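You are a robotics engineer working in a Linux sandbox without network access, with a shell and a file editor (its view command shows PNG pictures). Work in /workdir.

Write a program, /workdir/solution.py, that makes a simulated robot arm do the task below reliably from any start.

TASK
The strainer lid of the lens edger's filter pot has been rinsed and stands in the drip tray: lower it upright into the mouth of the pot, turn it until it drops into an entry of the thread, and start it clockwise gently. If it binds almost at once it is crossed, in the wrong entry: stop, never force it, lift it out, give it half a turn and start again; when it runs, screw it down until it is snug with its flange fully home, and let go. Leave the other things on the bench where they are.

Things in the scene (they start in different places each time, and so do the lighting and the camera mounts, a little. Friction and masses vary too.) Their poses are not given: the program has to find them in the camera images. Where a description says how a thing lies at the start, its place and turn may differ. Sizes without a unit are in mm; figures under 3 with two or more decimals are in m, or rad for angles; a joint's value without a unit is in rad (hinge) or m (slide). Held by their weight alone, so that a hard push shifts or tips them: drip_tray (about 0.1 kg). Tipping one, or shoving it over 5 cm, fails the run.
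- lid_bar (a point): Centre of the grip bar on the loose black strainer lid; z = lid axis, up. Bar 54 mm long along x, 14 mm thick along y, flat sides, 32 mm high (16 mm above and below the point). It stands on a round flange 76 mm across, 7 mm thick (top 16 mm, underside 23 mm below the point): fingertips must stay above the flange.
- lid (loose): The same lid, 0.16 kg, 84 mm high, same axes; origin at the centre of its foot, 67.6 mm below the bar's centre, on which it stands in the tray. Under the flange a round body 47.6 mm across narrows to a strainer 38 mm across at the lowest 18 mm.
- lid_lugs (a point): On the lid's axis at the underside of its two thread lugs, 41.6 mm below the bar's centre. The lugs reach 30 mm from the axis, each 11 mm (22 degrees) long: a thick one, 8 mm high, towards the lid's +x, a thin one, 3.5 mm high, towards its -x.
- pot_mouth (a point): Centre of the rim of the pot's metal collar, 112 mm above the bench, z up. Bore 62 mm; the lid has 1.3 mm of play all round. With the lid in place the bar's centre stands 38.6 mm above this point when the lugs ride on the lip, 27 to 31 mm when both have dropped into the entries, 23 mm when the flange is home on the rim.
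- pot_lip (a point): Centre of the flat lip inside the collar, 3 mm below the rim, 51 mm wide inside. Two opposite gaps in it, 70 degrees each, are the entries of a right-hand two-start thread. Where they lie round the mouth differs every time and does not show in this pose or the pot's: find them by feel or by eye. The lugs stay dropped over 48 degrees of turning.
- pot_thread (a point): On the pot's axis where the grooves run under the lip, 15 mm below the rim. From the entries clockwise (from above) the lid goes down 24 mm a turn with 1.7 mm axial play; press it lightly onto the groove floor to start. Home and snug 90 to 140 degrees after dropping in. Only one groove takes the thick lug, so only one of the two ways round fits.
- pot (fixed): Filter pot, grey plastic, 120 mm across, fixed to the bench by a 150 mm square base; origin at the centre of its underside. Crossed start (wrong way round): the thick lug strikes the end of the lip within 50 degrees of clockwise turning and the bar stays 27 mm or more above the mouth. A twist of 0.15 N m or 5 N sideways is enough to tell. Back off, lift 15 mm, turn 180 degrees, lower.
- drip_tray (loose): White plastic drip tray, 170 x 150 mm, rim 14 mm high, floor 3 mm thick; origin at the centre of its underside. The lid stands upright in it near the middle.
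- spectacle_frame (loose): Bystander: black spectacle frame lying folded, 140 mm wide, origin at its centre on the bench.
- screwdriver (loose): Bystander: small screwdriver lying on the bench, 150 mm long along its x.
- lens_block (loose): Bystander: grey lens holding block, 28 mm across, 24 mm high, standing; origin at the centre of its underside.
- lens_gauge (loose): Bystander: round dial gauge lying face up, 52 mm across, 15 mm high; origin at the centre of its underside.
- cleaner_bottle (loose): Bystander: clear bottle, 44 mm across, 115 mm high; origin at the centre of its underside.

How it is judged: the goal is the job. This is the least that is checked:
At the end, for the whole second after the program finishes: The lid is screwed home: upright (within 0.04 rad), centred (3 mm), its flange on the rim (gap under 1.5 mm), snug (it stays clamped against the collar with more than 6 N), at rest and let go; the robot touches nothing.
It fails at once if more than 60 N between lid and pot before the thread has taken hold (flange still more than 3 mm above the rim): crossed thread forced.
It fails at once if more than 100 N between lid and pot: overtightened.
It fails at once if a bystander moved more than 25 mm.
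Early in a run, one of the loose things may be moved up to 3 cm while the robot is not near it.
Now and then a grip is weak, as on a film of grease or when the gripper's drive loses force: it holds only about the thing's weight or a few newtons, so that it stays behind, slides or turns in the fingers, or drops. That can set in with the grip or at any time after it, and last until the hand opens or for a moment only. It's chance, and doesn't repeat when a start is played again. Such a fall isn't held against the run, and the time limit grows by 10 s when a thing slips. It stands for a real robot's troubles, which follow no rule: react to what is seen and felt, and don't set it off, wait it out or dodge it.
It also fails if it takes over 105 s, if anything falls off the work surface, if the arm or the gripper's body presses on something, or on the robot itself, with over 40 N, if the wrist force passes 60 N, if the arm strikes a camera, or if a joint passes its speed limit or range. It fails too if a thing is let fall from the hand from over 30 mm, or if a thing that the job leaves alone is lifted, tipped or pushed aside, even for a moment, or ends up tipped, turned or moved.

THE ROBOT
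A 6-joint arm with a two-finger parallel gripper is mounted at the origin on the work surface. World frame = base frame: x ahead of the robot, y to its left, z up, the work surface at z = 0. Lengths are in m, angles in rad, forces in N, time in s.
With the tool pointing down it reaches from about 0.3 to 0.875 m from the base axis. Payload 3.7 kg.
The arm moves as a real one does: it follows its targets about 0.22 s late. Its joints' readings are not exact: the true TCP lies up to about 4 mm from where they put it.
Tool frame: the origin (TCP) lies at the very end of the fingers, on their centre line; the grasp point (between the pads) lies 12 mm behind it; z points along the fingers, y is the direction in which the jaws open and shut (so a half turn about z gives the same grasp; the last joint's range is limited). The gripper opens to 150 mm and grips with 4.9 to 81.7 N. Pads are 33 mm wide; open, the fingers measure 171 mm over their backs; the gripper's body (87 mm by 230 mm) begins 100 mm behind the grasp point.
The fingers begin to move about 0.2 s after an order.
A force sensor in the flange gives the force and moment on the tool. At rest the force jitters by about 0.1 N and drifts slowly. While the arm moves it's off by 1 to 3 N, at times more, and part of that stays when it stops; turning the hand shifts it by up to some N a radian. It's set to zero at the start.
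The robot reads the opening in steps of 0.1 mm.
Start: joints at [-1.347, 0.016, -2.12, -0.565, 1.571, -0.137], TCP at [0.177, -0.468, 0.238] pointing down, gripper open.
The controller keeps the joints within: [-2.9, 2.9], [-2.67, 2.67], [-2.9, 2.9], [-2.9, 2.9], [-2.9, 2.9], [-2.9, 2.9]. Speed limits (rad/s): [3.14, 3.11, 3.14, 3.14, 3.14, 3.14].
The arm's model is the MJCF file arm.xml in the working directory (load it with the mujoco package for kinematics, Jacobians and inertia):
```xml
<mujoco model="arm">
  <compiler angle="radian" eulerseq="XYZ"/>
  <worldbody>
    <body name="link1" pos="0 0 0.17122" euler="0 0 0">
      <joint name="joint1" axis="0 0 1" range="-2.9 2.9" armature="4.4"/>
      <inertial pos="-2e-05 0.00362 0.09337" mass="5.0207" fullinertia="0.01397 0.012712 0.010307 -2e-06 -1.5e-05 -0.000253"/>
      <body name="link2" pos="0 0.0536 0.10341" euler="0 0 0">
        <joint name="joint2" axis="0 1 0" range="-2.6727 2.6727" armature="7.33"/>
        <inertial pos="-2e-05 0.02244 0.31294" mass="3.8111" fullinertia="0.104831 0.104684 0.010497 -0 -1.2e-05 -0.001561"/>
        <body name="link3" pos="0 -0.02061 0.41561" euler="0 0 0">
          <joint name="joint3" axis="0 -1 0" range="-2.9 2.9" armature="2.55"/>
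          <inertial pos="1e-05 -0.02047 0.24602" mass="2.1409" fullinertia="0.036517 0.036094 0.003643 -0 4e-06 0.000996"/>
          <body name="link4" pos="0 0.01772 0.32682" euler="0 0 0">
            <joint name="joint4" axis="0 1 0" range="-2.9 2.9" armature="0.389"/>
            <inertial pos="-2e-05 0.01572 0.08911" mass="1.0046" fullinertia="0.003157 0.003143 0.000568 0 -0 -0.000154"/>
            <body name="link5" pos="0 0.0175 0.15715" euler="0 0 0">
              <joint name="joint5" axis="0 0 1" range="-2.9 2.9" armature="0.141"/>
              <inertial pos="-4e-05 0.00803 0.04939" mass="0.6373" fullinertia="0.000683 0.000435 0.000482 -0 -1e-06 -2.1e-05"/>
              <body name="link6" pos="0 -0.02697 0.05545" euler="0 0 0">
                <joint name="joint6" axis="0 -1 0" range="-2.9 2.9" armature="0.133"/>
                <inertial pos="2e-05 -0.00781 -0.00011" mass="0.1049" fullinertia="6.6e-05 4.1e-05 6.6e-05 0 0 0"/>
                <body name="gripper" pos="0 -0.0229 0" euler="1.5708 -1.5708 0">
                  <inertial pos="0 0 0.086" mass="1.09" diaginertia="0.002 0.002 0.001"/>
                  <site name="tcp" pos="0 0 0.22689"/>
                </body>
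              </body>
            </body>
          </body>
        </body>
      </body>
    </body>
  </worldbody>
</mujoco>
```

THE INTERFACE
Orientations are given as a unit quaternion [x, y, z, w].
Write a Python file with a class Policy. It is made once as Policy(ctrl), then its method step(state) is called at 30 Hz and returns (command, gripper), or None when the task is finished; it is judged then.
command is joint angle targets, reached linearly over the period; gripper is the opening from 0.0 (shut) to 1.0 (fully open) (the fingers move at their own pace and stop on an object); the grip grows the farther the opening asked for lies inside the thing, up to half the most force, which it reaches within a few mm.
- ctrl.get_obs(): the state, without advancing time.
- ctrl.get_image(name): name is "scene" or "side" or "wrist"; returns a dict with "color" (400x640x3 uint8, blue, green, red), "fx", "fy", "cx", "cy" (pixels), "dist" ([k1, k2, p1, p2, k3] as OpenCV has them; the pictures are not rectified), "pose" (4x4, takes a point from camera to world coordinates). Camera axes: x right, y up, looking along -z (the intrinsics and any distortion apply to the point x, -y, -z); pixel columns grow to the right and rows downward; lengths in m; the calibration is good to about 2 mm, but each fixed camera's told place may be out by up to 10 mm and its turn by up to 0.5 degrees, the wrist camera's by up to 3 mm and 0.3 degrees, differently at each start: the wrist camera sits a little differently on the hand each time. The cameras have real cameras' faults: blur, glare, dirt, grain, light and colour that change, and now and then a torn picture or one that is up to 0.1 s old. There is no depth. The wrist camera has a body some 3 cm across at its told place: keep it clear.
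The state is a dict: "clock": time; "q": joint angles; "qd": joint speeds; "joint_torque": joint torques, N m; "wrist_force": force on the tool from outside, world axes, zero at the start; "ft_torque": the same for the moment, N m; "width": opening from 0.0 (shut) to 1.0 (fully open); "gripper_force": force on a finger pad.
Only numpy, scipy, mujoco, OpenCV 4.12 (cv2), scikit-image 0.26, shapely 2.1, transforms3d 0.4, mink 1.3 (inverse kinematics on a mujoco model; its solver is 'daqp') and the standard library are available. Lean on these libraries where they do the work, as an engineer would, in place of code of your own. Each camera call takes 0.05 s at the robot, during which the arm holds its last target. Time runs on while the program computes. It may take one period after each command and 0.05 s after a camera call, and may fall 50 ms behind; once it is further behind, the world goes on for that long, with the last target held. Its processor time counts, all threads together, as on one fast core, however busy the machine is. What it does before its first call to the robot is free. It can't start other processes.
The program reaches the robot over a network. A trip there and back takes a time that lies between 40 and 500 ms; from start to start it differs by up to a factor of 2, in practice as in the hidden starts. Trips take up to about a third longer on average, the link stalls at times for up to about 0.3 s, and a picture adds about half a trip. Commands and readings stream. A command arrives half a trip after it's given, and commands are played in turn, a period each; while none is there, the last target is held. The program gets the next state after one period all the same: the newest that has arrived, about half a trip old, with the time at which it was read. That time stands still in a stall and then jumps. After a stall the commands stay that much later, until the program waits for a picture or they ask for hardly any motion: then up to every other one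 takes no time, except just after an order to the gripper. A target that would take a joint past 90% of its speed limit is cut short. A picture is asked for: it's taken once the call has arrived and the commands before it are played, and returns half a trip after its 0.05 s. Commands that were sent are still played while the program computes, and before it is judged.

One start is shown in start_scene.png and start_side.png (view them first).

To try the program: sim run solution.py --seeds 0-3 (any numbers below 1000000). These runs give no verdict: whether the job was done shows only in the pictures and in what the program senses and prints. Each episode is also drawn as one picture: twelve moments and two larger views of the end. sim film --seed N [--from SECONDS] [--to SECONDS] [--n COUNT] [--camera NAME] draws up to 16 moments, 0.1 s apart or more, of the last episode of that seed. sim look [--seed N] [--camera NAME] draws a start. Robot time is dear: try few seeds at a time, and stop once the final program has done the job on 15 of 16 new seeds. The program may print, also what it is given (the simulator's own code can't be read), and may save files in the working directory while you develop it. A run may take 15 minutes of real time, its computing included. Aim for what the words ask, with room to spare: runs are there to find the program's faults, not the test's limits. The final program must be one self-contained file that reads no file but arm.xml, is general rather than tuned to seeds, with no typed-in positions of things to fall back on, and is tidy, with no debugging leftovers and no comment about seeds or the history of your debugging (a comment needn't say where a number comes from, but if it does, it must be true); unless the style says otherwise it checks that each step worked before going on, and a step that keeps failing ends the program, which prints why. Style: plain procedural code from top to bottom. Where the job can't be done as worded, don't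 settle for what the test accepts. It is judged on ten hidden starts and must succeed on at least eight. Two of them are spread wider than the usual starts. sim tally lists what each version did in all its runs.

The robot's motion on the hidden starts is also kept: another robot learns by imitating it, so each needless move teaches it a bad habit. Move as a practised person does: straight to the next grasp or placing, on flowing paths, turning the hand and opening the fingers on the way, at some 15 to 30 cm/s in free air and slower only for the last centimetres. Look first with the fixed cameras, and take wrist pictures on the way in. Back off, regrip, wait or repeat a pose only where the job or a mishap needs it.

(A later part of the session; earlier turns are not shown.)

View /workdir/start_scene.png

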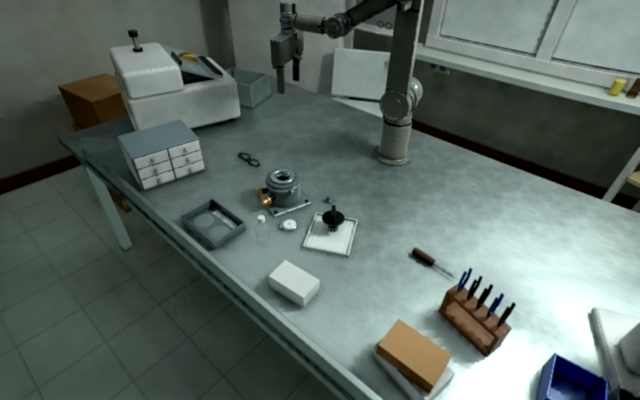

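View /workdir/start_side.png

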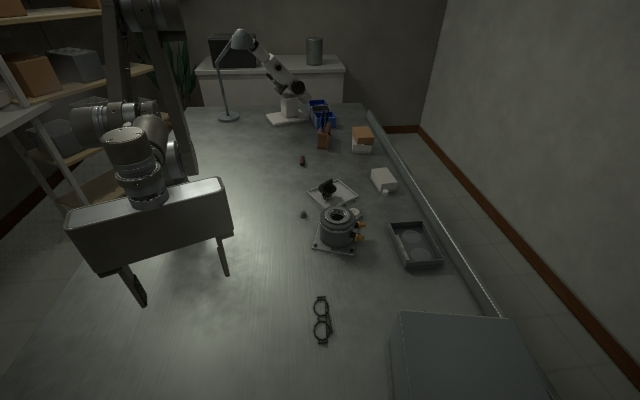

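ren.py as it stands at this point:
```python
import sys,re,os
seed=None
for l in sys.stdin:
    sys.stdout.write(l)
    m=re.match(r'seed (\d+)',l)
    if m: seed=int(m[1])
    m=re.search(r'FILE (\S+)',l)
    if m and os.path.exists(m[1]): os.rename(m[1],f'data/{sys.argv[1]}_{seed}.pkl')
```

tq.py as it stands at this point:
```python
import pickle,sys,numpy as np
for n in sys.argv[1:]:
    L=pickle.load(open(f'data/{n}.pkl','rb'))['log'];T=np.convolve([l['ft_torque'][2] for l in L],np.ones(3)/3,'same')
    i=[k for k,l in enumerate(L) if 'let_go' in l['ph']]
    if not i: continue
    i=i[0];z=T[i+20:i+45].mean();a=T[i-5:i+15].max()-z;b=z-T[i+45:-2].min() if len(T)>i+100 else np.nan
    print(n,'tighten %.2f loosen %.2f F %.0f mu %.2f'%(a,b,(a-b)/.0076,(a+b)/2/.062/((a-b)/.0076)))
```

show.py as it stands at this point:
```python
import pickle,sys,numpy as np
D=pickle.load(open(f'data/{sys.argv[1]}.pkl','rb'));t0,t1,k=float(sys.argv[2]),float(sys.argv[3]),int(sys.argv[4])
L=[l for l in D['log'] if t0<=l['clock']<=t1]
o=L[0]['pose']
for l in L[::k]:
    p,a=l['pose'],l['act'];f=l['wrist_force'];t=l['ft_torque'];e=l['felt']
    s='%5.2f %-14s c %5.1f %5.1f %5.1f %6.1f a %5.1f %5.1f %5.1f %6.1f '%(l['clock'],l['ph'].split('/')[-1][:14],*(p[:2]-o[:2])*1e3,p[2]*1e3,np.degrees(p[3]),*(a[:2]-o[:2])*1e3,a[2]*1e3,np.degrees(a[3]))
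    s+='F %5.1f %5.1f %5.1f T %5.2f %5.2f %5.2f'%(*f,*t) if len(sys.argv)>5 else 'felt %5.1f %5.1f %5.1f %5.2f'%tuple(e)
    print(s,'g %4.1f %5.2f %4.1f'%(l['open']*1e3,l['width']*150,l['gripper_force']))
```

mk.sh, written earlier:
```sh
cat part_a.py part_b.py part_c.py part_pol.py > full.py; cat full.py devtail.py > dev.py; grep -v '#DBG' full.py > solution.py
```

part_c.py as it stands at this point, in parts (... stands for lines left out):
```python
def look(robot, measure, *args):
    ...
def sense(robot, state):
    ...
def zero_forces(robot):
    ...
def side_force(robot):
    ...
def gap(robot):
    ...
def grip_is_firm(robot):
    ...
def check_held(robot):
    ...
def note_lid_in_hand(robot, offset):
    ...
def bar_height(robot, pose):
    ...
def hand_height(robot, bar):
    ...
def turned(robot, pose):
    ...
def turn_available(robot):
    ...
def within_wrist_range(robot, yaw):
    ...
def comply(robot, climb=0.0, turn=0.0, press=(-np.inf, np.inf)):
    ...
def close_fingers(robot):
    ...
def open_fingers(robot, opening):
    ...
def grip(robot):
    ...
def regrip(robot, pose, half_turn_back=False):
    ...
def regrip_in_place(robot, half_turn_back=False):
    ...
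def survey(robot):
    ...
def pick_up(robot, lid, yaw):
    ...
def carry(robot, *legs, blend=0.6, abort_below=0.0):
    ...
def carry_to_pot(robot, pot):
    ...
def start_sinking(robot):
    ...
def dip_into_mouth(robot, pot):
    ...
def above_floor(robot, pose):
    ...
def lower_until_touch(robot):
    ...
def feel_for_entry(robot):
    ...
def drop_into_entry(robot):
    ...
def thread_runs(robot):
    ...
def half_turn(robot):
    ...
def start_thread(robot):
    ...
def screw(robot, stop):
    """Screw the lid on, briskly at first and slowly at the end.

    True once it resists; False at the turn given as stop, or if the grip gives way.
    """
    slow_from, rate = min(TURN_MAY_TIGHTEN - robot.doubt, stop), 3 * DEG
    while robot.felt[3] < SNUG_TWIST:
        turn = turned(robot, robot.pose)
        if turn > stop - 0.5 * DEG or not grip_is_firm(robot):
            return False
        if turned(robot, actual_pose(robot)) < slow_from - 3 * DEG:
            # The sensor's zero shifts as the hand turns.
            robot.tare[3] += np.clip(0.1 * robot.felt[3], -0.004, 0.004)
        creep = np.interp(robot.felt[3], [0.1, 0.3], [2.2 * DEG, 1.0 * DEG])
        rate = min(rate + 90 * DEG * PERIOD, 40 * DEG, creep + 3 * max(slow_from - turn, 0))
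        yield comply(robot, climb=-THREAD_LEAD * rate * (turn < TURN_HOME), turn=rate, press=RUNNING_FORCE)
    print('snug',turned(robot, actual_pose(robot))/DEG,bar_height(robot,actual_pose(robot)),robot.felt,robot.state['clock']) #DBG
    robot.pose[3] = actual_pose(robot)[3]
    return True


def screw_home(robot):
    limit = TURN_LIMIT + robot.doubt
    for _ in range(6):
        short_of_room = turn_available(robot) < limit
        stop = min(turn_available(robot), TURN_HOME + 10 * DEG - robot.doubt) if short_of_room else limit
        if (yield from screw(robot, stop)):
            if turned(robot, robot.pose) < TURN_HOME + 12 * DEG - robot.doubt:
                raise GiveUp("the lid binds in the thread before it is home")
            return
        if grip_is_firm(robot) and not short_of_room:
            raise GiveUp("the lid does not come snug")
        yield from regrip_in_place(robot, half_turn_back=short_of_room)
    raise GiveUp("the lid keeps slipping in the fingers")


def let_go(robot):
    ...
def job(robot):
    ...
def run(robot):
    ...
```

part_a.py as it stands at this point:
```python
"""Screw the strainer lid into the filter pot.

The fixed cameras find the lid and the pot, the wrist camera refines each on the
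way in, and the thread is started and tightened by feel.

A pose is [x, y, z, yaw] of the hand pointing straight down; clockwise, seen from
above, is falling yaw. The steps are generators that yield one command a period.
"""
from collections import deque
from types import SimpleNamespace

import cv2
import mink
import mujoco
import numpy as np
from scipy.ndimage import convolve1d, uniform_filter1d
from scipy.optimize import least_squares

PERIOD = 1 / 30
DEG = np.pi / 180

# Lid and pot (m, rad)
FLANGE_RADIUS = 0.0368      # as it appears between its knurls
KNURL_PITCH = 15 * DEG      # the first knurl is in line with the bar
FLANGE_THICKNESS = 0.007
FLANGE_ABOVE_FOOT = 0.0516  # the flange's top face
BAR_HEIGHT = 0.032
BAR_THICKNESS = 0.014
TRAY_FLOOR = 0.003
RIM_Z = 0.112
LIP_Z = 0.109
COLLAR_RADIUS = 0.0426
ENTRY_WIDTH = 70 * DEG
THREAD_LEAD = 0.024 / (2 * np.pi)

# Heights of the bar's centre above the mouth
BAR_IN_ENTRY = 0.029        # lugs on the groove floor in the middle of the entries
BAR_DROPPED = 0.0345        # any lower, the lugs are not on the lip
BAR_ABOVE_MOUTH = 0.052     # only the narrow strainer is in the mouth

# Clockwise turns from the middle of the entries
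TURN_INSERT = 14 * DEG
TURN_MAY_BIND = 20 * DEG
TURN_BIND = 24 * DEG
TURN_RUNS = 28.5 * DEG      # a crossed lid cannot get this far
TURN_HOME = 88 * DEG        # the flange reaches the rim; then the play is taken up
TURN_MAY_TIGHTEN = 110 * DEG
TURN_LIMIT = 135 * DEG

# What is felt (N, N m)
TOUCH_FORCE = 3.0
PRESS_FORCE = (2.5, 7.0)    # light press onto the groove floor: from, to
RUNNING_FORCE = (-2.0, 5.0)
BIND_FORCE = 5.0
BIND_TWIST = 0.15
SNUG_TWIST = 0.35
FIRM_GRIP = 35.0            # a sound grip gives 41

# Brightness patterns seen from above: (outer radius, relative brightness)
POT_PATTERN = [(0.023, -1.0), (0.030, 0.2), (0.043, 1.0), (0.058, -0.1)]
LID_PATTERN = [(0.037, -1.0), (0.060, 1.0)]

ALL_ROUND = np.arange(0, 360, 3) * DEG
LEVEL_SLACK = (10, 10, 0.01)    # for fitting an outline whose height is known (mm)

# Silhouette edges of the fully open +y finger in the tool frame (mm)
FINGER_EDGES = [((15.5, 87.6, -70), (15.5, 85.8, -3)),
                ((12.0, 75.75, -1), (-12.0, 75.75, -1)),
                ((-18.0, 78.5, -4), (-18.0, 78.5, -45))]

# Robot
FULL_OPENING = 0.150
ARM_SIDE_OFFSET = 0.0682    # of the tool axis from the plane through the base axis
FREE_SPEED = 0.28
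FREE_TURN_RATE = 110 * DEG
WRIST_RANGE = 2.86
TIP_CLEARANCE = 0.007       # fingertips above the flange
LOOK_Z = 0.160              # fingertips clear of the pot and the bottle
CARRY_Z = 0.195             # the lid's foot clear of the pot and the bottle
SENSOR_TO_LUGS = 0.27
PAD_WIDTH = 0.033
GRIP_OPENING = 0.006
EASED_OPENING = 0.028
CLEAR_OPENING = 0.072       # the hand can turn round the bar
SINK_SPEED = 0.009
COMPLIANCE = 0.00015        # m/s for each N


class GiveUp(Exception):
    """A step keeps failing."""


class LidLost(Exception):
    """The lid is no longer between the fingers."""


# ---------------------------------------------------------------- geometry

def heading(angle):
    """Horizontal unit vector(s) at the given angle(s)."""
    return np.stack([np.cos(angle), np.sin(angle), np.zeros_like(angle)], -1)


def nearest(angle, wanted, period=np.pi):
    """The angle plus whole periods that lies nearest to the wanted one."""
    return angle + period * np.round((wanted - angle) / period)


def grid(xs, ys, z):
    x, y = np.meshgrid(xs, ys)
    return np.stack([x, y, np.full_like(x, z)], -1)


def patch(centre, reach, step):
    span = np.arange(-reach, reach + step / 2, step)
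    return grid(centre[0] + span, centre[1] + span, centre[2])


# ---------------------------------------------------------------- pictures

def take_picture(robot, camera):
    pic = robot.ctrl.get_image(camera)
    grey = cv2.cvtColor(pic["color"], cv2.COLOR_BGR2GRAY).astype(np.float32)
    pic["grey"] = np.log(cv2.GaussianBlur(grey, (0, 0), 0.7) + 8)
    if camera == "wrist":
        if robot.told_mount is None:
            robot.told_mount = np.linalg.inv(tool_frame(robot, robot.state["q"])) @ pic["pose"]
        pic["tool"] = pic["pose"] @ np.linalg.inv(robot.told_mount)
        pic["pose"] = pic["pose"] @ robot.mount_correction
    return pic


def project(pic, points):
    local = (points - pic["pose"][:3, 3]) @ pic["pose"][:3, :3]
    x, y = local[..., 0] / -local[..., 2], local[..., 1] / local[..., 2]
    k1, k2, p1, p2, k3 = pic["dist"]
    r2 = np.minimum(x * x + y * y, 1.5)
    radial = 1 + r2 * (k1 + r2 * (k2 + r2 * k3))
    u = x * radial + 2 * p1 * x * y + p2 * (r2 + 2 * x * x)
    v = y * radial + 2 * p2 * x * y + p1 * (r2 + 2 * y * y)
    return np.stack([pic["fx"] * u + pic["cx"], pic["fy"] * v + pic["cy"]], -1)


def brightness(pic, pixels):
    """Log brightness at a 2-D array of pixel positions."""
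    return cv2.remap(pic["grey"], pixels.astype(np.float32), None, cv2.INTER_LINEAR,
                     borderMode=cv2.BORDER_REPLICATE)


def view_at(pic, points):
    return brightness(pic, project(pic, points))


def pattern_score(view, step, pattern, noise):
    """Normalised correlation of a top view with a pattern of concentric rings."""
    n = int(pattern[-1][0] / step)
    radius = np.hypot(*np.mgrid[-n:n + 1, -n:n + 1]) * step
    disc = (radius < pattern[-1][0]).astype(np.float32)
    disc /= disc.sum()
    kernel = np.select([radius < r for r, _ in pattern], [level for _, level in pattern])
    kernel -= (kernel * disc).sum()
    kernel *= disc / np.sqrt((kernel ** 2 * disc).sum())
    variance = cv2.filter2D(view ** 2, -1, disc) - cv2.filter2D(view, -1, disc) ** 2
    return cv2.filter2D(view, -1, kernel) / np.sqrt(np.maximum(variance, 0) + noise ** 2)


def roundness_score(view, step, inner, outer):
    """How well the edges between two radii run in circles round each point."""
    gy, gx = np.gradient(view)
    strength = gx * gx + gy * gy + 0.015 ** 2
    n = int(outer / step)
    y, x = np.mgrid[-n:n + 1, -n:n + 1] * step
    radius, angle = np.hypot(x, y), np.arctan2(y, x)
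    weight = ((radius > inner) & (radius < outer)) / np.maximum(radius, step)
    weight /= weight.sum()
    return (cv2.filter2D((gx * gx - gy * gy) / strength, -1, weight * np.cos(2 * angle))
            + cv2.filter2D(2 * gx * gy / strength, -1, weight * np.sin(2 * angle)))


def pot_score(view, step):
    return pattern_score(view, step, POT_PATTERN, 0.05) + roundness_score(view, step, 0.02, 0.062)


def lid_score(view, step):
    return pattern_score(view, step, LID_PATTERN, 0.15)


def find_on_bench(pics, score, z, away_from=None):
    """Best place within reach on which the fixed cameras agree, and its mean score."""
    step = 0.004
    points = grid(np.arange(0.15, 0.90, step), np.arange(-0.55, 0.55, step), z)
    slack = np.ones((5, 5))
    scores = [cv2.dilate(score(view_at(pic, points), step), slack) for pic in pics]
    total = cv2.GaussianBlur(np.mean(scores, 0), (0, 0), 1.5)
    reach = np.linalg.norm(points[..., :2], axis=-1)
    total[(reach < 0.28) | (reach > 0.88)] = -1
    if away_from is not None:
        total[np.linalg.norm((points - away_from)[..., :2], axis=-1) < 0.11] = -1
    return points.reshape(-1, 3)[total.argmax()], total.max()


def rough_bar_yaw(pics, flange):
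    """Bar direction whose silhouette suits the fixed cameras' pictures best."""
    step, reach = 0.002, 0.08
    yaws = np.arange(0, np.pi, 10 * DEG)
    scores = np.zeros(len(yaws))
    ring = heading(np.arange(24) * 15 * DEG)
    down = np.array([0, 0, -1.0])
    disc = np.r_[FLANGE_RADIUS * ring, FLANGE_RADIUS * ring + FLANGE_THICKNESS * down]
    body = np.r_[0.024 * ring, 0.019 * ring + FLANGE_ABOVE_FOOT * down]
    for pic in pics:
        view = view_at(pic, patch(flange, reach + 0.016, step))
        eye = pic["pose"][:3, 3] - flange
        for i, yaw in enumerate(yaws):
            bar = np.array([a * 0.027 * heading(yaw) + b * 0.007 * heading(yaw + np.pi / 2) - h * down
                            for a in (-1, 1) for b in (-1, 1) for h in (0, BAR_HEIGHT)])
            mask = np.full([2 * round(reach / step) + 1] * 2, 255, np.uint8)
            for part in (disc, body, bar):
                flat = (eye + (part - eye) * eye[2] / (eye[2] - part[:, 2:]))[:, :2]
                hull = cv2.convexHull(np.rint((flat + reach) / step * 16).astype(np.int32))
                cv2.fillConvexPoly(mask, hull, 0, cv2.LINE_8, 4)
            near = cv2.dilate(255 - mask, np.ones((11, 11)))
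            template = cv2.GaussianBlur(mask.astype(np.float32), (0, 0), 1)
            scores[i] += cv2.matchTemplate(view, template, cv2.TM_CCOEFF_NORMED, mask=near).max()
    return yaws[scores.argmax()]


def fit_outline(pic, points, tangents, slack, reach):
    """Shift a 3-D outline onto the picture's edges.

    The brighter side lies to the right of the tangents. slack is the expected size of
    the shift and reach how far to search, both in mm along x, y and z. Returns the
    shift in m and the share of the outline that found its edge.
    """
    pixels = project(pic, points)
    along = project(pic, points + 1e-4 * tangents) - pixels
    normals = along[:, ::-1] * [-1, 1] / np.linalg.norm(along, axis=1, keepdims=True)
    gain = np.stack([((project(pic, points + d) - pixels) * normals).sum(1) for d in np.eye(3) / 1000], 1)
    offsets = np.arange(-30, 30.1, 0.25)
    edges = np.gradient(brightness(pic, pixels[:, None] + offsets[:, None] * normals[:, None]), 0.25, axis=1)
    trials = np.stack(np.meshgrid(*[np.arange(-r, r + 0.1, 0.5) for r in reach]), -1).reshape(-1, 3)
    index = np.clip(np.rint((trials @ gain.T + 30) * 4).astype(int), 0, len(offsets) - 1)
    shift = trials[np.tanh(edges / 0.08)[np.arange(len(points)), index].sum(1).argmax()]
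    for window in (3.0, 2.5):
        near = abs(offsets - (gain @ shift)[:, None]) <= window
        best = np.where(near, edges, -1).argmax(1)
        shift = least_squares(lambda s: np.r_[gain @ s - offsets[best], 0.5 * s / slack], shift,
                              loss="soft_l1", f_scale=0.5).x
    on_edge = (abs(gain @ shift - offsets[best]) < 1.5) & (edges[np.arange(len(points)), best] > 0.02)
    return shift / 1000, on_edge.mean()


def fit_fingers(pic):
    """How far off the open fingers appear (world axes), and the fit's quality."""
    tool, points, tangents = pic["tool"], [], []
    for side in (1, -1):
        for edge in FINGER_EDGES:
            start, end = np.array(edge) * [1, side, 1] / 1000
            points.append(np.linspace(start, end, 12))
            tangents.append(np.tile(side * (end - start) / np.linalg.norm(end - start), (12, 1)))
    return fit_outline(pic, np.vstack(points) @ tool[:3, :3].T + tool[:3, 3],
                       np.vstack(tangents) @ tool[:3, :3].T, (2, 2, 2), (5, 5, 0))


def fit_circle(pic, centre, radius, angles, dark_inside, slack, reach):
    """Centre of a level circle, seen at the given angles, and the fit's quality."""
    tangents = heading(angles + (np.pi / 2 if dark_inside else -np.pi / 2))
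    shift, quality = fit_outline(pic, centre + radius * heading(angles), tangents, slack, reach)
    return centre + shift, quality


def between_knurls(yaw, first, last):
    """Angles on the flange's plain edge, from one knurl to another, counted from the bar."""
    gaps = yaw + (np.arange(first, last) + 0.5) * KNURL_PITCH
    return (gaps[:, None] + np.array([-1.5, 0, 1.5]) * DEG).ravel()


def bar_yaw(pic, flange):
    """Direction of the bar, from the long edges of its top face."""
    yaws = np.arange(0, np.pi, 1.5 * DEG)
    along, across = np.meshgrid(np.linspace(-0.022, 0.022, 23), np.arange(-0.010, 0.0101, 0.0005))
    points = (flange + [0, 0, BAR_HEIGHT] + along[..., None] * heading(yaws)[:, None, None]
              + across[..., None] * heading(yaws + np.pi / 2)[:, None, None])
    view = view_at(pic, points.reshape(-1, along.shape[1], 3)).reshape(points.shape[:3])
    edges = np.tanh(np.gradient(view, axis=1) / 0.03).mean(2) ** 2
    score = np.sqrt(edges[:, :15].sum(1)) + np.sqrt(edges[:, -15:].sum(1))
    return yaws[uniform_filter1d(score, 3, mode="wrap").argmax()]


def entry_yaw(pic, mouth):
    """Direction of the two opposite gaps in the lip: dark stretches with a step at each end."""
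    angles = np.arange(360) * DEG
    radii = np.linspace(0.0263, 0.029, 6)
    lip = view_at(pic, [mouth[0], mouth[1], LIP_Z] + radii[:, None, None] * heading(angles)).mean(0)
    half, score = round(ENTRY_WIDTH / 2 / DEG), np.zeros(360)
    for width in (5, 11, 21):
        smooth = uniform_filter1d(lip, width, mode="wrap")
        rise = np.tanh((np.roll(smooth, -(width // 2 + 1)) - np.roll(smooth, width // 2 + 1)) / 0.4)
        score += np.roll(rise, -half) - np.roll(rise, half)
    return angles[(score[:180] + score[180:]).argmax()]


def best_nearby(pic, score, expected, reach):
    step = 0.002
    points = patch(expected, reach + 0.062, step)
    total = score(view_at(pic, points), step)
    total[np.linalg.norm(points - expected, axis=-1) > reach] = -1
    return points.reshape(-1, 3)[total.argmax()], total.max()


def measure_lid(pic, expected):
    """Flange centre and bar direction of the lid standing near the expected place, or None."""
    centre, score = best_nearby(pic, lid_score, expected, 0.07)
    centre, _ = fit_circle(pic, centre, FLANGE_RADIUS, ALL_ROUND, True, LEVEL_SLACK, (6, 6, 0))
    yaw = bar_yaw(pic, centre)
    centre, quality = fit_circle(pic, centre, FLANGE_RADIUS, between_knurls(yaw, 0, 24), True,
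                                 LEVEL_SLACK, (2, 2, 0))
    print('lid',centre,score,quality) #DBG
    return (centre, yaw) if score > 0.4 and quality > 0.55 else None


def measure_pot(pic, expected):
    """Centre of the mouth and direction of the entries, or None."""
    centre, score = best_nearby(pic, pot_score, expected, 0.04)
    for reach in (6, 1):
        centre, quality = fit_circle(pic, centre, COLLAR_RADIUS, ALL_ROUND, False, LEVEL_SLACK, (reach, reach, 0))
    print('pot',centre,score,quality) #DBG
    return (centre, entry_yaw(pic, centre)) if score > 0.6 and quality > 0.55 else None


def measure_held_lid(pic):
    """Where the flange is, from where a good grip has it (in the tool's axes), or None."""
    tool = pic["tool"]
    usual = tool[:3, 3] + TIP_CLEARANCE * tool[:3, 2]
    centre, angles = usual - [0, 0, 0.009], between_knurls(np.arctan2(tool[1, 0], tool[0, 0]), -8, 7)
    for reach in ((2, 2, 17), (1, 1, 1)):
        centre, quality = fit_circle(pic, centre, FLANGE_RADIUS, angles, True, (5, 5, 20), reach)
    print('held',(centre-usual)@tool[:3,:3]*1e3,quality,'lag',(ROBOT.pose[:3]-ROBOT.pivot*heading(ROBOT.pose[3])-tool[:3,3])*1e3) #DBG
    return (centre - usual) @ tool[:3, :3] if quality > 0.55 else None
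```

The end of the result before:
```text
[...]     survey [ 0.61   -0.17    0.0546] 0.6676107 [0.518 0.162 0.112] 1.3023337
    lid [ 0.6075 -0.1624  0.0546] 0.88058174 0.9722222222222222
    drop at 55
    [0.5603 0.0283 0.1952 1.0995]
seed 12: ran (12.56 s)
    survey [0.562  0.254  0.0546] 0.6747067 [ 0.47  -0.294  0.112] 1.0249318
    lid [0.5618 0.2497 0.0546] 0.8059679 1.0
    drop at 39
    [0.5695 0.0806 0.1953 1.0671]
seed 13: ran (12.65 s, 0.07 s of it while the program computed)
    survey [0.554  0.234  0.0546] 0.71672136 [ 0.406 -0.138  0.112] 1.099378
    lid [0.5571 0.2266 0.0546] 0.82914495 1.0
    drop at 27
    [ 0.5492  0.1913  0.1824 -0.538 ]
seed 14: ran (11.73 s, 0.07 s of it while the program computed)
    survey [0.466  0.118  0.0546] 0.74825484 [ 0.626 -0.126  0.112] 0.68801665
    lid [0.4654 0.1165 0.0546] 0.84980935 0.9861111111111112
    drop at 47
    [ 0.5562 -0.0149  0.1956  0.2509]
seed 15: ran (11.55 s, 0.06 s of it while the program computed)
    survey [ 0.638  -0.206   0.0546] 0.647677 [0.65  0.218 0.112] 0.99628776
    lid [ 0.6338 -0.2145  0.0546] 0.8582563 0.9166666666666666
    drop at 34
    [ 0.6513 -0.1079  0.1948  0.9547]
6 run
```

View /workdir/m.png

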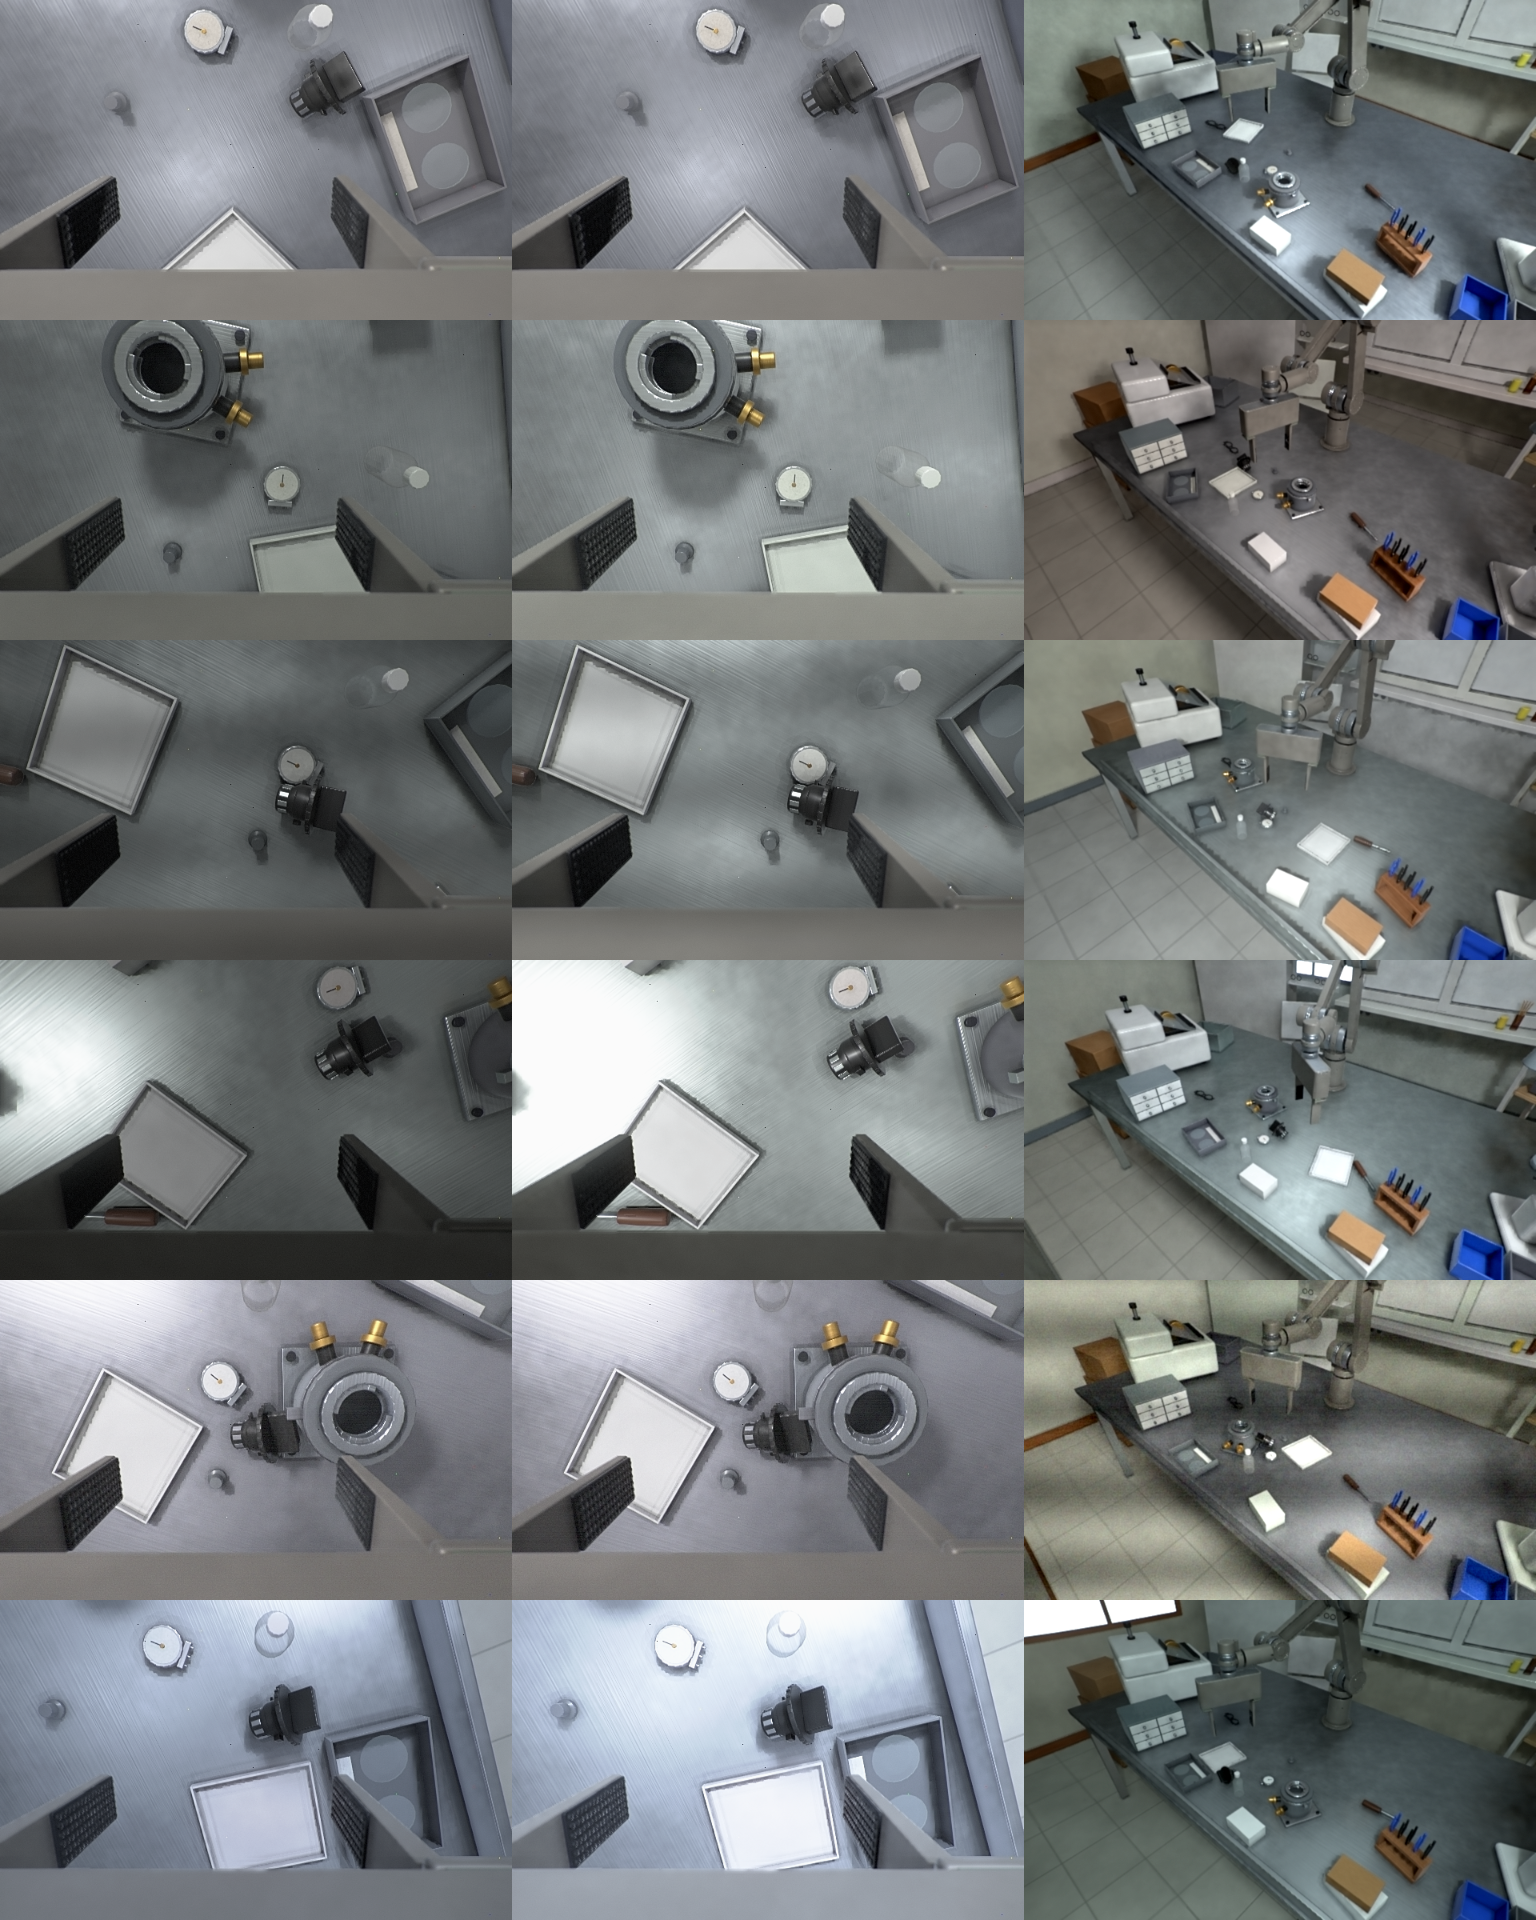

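```bash
cd /workdir; python - <<'E'
s=open('part_c.py').read()
s=s.replace('''        if turn > stop - 0.5 * DEG or not grip_is_firm(robot):
            return False
''','''        if turn > stop - 0.5 * DEG or gap(robot) > BAR_THICKNESS + 0.002:
            return False
''').replace('''    slow_from, rate = min(TURN_MAY''','''    # Held tight, a slightly tilted lid wedges and feels snug too soon; held loosely it seats itself.
    robot.opening = LOOSE_OPENING
    slow_from, rate = min(TURN_MAY''').replace("if grip_is_firm(robot) and not short_of_room:","if turned(robot, robot.pose) > limit - DEG:")
open('part_c.py','w').write(s)
s=open('part_a.py').read()
s=s.replace("EASED_OPENING =","LOOSE_OPENING = 0.0143      # the pads just drive the bar\nEASED_OPENING =").replace('SNUG_TWIST = 0.35','SNUG_TWIST = 0.42')
open('part_a.py','w').write(s)
E
cat > mu.py <<'E'

_tr=thread_runs;_done=[]
def thread_runs(robot):
    if not _done:
        _done.append(1);R=[]
        for sgn in(-1,1):
            tr=[]
            for i in range(60):
                yield comply(robot,turn=sgn*10*DEG,climb=-THREAD_LEAD*sgn*10*DEG,press=(12,14));tr.append(robot.felt.copy())
            R.append(np.mean(tr[32:],0))
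        print('MU',R,(R[1][3]-R[0][3])/(R[0][2]+R[1][2])/.028)
        for i in range(30): yield comply(robot,press=(3,5))
    return (yield from _tr(robot))
E
cat > clamp.py <<'E'

def let_go(robot):
    yield from open_fingers(robot, EASED_OPENING)
    yield from hold(robot,1.5)
    robot.opening=LOOSE_OPENING;yield from hold(robot,.8); zero_forces(robot); tr=[]
    for i in range(130):
        yield comply(robot,turn=-2*DEG); tr.append(robot.felt[3])
    print('LOOSEN',np.array(tr[::6]).round(2))
E
sh mk.sh; cat full.py mu.py clamp.py devtail.py > devc.py; cp data/d_8.pkl data/e_8.pkl;  sim run devc.py --seeds 6-9 | python ren.py d | grep -v 'FILE\|drawn\|printed\|mount\|survey'; python tq.py d_6 d_7 d_8 d_9; python show.py d_7 22 34 6
```

```text
seed 6: ran (47.4 s, 0.08 s of it while the program computed)
  peaks (forces smoothed over 0.04 s; joint_speed as a share of its limit): {'wrist_N': 18.36, 'joint_speed': 0.67}
    lid [ 0.685  -0.2031  0.0546] 0.7624937 0.9305555555555556
    pot [0.5899 0.2588 0.112 ] 1.3507125 0.9583333333333334
    held [0.9023 0.4175 0.762 ] 0.9555555555555556 lag [-0.6403  1.5101 -0.3402]
    touch True 1.0652055559809832 13.475
    MU [array([-0.4685,  0.2423, 14.1072, -0.1863]), array([0.2219, 0.4315, 7.3383, 0.0082])] 0.3239194771099455
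    bind 24.019680577244923 [3.6829 3.3947 6.4032 0.1657] 21.0417
    The lid binds, so it is crossed: giving it half a turn.
    held [0.6114 0.346  1.4273] 0.9777777777777777 lag [ 0.95   -0.1124  2.4079]
    touch True 0.3641967039352892 27.6667
    snug 116.44550877894761 0.021592914126805862 [-1.7621 -4.5568 -1.0258  0.428 ] 38.7
    LOOSEN [ 0.06  0.06 -0.   -0.07 -0.13 -0.18 -0.26 -0.3  -0.32 -0.25 -0.22 -0.23 -0.22 -0.22 -0.23 -0.23 -0.26 -0.32 -0.35 -0.37 -0.4  -0.38]
    The lid is screwed home.
seed 7: ran (38.9 s)
  peaks (forces smoothed over 0.04 s; joint_speed as a share of its limit): {'wrist_N': 11.18, 'joint_speed': 0.22}
    lid [0.5392 0.3347 0.0546] 0.84833145 1.0
    pot [ 0.5386 -0.2682  0.112 ] 1.3327794 1.0
    held [0.7098 0.3411 2.0419] 1.0 lag [-0.4197 -1.072   0.0075]
    touch True 1.1333681491106604 14.575
    MU [array([ 0.1455, -1.3629, 12.2676, -0.1126]), array([0.5078, 0.3304, 7.8303, 0.0431])] 0.2766929918501872
    snug 117.48706316050273 0.022754242078116826 [-0.662  -0.3005  1.0097  0.4247] 30.3083
    LOOSEN [ 0.03  0.02 -0.01 -0.13 -0.15 -0.16 -0.16 -0.22 -0.39 -0.44 -0.28 -0.2  -0.19 -0.18 -0.19 -0.18 -0.19 -0.19 -0.19 -0.2  -0.19 -0.18]
    The lid is screwed home.
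seed 8: ran (40.39 s, 0.05 s of it while the program computed)
  peaks (forces smoothed over 0.04 s; joint_speed as a share of its limit): {'wrist_N': 12.58, 'joint_speed': 0.24}
    lid [ 0.5541 -0.2443  0.0546] 0.8340347 0.9583333333333334
    pot [0.5217 0.2728 0.112 ] 1.1762538 0.7916666666666666
    held [ 0.3487  0.6922 -0.3443] 0.9555555555555556 lag [-0.4877  1.4839  0.0123]
    touch True 12.982604505336257 12.1083
    held [ 0.3905  0.651  -0.3941] 0.9777777777777777 lag [ 0.6173 -0.3714  3.9334]
    The lugs have not dropped: feeling for the entries.
    touch True 0.91088624021032 15.5167
    MU [array([-2.7969, -0.0946, 14.2629, -0.1532]), array([-0.7045,  0.3636,  8.1822,  0.0176])] 0.27184081083227296
    snug 116.42604765339048 0.022040118777132536 [-3.3091 -4.7215 -2.7755  0.4336] 31.6333
    LOOSEN [ 0.05  0.04  0.   -0.1  -0.14 -0.13 -0.18 -0.28 -0.31 -0.38 -0.39 -0.34 -0.19 -0.18 -0.19 -0.18 -0.18 -0.18 -0.18 -0.2  -0.18 -0.2 ]
    The lid is screwed home.
seed 9: ran (37.42 s)
  peaks (forces smoothed over 0.04 s; joint_speed as a share of its limit): {'wrist_N': 12.03, 'joint_speed': 0.22}
    lid [0.593  0.1288 0.0546] 0.8469504 1.0
    pot [ 0.6288 -0.1172  0.112 ] 1.2904642 1.0
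    held [0.651  0.5477 0.467 ] 0.9333333333333333 lag [ 0.1579 -1.3056 -0.0657]
    touch True 0.7258831045608011 13.1167
    MU [array([-0.1731, -1.642 , 12.988 , -0.1353]), array([ 0.6593, -0.157 ,  8.066 , -0.0015])] 0.22687898806976842
    snug 116.66952877349533 0.022700236028222312 [-3.6287  2.0334 -5.1595  0.4254] 28.775
    LOOSEN [ 0.02  0.02 -0.05 -0.13 -0.19 -0.22 -0.25 -0.28 -0.42 -0.44 -0.37 -0.25 -0.23 -0.22 -0.24 -0.23 -0.21 -0.21 -0.21 -0.22 -0.22 -0.22]
    The lid is screwed home.
4 run
d_6 tighten 0.53 loosen 0.17 F 47 mu 0.12
d_7 tighten 0.48 loosen 0.29 F 25 mu 0.25
d_8 tighten 0.49 loosen 0.24 F 34 mu 0.17
d_9 tighten 0.49 loosen 0.24 F 33 mu 0.18
22.00 thread_runs    c   0.0   0.0 130.9  -25.1 a   0.6   0.2 131.5  -23.9 felt   0.8  -0.0   7.9  0.04 g  6.0 13.81 40.8
22.21 thread_runs    c   0.0   0.0 130.8  -25.6 a   0.6   0.2 131.4  -24.6 felt   0.8  -0.2   7.2  0.05 g  6.0 13.81 40.8
22.39 thread_runs    c   0.0   0.0 130.8  -26.2 a   0.6   0.2 131.4  -25.0 felt   0.8  -0.3   7.6  0.03 g  6.0 13.81 40.8
22.57 thread_runs    c   0.0   0.0 130.8  -26.8 a   0.5   0.2 131.4  -25.5 felt   0.8  -0.3   7.7  0.04 g  6.0 13.81 40.8
22.81 thread_runs    c   0.0   0.0 130.8  -27.4 a   0.5   0.1 131.3  -26.2 felt   0.8  -0.4   7.2  0.03 g  6.0 13.81 40.8
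23.01 thread_runs    c   0.0   0.0 130.8  -28.0 a   0.5   0.1 131.3  -26.8 felt   0.7  -0.5   7.5  0.04 g  6.0 13.81 40.8
23.18 thread_runs    c   0.0   0.0 130.7  -28.6 a   0.5   0.1 131.3  -27.3 felt   0.6  -0.5   7.7  0.04 g  6.0 13.81 40.8
23.41 thread_runs    c   0.0   0.0 130.7  -29.2 a   0.4   0.1 131.2  -28.0 felt   0.5  -0.6   6.6  0.04 g  6.0 13.81 40.8
23.61 screw          c   0.0   0.0 130.7  -29.9 a   0.4   0.1 131.2  -28.6 felt   0.5  -0.7   6.3  0.04 g 14.3 13.81 40.8
23.81 screw          c   0.0  -0.0 130.5  -33.2 a   0.4   0.1 131.1  -29.2 felt   0.7  -0.8   6.8  0.01 g 14.3 13.81 40.8
24.01 screw          c   0.0  -0.0 130.1  -40.1 a   0.3   0.0 131.1  -30.2 felt   0.5  -0.9   6.4  0.02 g 14.3 13.81 40.8
24.21 screw          c   0.0  -0.0 129.5  -48.1 a  -0.7   0.7 129.4  -33.6 felt   0.1  -0.1   3.0  0.00 g 14.3 14.28  0.3
24.41 screw          c   0.0  -0.0 129.0  -56.1 a  -0.8   0.5 129.0  -40.0 felt   0.2  -0.9   2.7  0.00 g 14.3 14.28  1.0
24.61 screw          c   0.0  -0.0 128.5  -64.1 a  -1.2   0.6 128.2  -47.7 felt   0.2  -0.2   2.3  0.01 g 14.3 14.28  0.3
24.81 screw          c   0.0  -0.0 127.9  -72.1 a  -1.2   0.5 127.7  -55.7 felt   0.1  -0.6   2.8  0.01 g 14.3 14.28  0.4
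25.01 screw          c   0.0  -0.0 127.4  -80.1 a  -1.3   0.5 127.0  -63.7 felt   0.1  -0.2   2.1 -0.01 g 14.3 14.28  0.2
25.20 screw          c   0.0  -0.0 126.9  -88.1 a  -1.3   0.4 126.5  -71.4 felt   0.1  -0.3   1.9 -0.00 g 14.3 14.28  0.3
25.41 screw          c   0.0  -0.0 126.9  -96.1 a  -1.4   0.4 125.9  -79.7 felt   0.2  -0.1   3.0 -0.00 g 14.3 14.28  0.2
25.60 screw          c   0.0  -0.0 126.9 -102.9 a  -1.5   0.4 125.5  -87.4 felt   0.0  -0.2   1.9 -0.00 g 14.3 14.28  0.1
25.81 screw          c   0.0  -0.0 126.9 -106.5 a  -1.6   0.4 125.3  -95.7 felt   0.1  -0.2   1.7  0.01 g 14.3 14.28  0.4
26.00 screw          c   0.0  -0.0 126.9 -108.5 a  -1.6   0.4 125.2 -101.9 felt   0.1  -0.3   2.3  0.01 g 14.3 14.28  0.5
26.21 screw          c   0.0  -0.0 126.9 -109.6 a  -1.6   0.4 125.3 -106.1 felt   0.0  -0.2   2.3  0.00 g 14.3 14.28  0.4
26.39 screw          c   0.0  -0.0 126.9 -110.1 a  -1.2   0.5 125.5 -108.1 felt  -0.1  -0.2   2.1  0.00 g 14.3 14.28  0.2
26.61 screw          c   0.0  -0.0 126.9 -110.5 a  -0.4   0.3 126.2 -109.4 felt  -0.1  -0.1   1.3 -0.01 g 14.3 14.28  0.2
26.81 screw          c   0.0  -0.0 126.9 -111.0 a  -0.2   0.2 126.4 -110.0 felt  -0.1  -0.1   0.9 -0.00 g 14.3 14.28  0.3
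27.00 screw          c   0.0  -0.0 126.9 -111.4 a  -0.1   0.1 126.5 -110.5 felt   0.0  -0.1   0.6 -0.01 g 14.3 14.28  0.3
27.19 screw          c   0.0  -0.0 126.9 -111.9 a  -0.1   0.1 126.5 -110.9 felt   0.0  -0.1   1.1 -0.02 g 14.3 14.28  0.3
27.41 screw          c   0.0  -0.0 126.9 -112.3 a  -0.0   0.0 126.6 -111.4 felt   0.0  -0.1   0.9  0.01 g 14.3 14.28  0.3
27.61 screw          c   0.0  -0.0 126.9 -112.7 a  -0.0   0.0 126.6 -111.9 felt   0.0  -0.1   0.8 -0.02 g 14.3 14.28  0.3
27.80 screw          c   0.0  -0.0 126.9 -113.2 a   0.0  -0.0 126.8 -112.3 felt   0.0  -0.2   1.1 -0.01 g 14.3 14.28  0.3
28.01 screw          c   0.0  -0.0 126.9 -113.6 a  -0.0   0.0 126.8 -112.7 felt   0.1  -0.3   1.2 -0.01 g 14.3 14.28  0.3
28.19 screw          c   0.0  -0.0 126.9 -114.1 a  -0.0   0.0 126.9 -113.1 felt  -0.0  -0.2   1.7 -0.01 g 14.3 14.28  0.3
28.38 screw          c   0.0  -0.0 126.9 -114.5 a   0.1  -0.0 126.9 -113.5 felt   0.0  -0.1   1.3 -0.01 g 14.3 14.28  0.3
28.60 screw          c   0.0  -0.0 126.9 -114.9 a   0.1  -0.0 126.9 -114.0 felt   0.0  -0.1   1.4 -0.01 g 14.3 14.28  0.3
28.81 screw          c   0.0  -0.0 126.9 -115.4 a   0.0  -0.0 126.9 -114.5 felt  -0.1  -0.1   0.8  0.01 g 14.3 14.28  0.5
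28.99 screw          c   0.0  -0.0 126.9 -115.8 a   0.0  -0.0 126.9 -114.9 felt  -0.2  -0.1   1.0  0.02 g 14.3 14.28  0.9
29.21 screw          c   0.0  -0.0 126.9 -116.3 a   0.0  -0.0 126.9 -115.4 felt  -0.2  -0.1   0.5  0.05 g 14.3 14.28  1.7
29.38 screw          c   0.0  -0.0 126.9 -116.7 a   0.0  -0.0 126.9 -115.7 felt  -0.4   0.1   0.9  0.09 g 14.3 14.40  2.8
29.60 screw          c   0.0  -0.0 126.9 -117.1 a   0.0  -0.0 126.9 -116.2 felt  -0.5   0.1   1.0  0.17 g 14.3 14.40  4.6
29.81 screw          c   0.0  -0.0 126.9 -117.4 a  -0.0  -0.0 126.9 -116.7 felt  -0.6  -0.1   0.7  0.24 g 14.3 14.40  6.7
29.99 screw          c   0.0  -0.0 126.9 -117.6 a  -0.0  -0.0 126.9 -117.0 felt  -0.6  -0.2   0.6  0.33 g 14.3 14.51  8.5
30.21 screw          c   0.0  -0.0 126.9 -117.8 a  -0.0  -0.0 126.9 -117.4 felt  -0.7  -0.2   1.0  0.39 g 14.3 14.51 10.0
30.38 open_fingers   c   0.0  -0.0 126.9 -117.5 a  -0.0  -0.0 126.9 -117.6 felt  -0.7  -0.2   0.7  0.43 g 28.0 14.51 10.8
30.60 open_fingers   c   0.0  -0.0 126.9 -117.5 a  -0.0  -0.0 126.9 -117.7 felt  -1.2  -0.6   0.3  0.46 g 28.0 14.51 11.1
30.80 hold           c   0.0  -0.0 126.9 -117.5 a   0.3  -0.2 127.2 -117.6 felt  -0.0  -0.2   1.7 -0.03 g 28.0 25.84  0.0
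30.99 hold           c   0.0  -0.0 126.9 -117.5 a   0.3  -0.2 127.2 -117.5 felt   0.0  -0.2   1.3 -0.03 g 28.0 27.97  0.0
31.21 hold           c   0.0  -0.0 126.9 -117.5 a   0.3  -0.2 127.2 -117.5 felt  -0.0  -0.1   1.5 -0.01 g 28.0 27.97  0.0
31.41 hold           c   0.0  -0.0 126.9 -117.5 a   0.3  -0.2 127.2 -117.5 felt  -0.0  -0.1   1.6 -0.02 g 28.0 27.97  0.0
31.61 hold           c   0.0  -0.0 126.9 -117.5 a   0.3  -0.2 127.2 -117.5 felt  -0.0  -0.1   1.6 -0.02 g 28.0 27.97  0.0
31.80 hold           c   0.0  -0.0 126.9 -117.5 a   0.2  -0.1 127.0 -117.5 felt  -0.0  -0.1   1.4 -0.03 g 28.0 27.97  0.0
31.98 hold           c   0.0  -0.0 126.9 -117.5 a   0.1  -0.0 127.0 -117.5 felt  -0.0  -0.2   1.5 -0.02 g 28.0 27.97  0.0
32.21 hold           c   0.0  -0.0 126.9 -117.5 a   0.1  -0.0 127.0 -117.5 felt  -0.0  -0.2   1.9 -0.02 g 28.0 27.97  0.0
32.41 hold           c   0.0  -0.0 126.9 -117.5 a   0.1  -0.0 127.0 -117.5 felt  -0.0  -0.2   1.7 -0.02 g 14.3 27.97  0.0
32.61 hold           c   0.0  -0.0 126.9 -117.5 a   0.1  -0.0 127.0 -117.5 felt  -0.0  -0.1   1.7 -0.03 g 14.3 27.97  0.0
32.78 hold           c   0.0  -0.0 126.9 -117.5 a   0.1  -0.0 127.0 -117.5 felt   0.0  -0.1   1.7 -0.02 g 14.3 15.10  0.0
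32.99 hold           c   0.0  -0.0 126.9 -117.5 a   0.0   0.0 126.9 -117.5 felt  -2.1   0.9   4.7  0.17 g 14.3 14.51  7.7
33.21 let_go         c   0.0  -0.0 126.9 -117.2 a   0.0   0.0 126.9 -117.5 felt  -0.1   0.1   0.4  0.03 g 14.3 14.51  7.7
33.41 let_go         c   0.0  -0.0 126.9 -116.8 a   0.0   0.0 126.9 -117.4 felt  -0.0   0.0   0.4  0.00 g 14.3 14.51  6.6
33.61 let_go         c   0.0  -0.0 126.9 -116.4 a   0.0   0.0 126.9 -117.1 felt   0.5  -0.0  -0.6 -0.12 g 14.3 14.40  3.3
33.80 let_go         c   0.0  -0.0 126.9 -116.0 a   0.1   0.1 126.9 -116.8 felt   1.1  -0.1  -1.0 -0.14 g 14.3 14.40  1.3
34.00 let_go         c   0.0  -0.0 126.9 -115.6 a   0.1   0.0 126.9 -116.5 felt   2.0  -1.0  -2.8 -0.16 g 14.3 14.28  0.0
```

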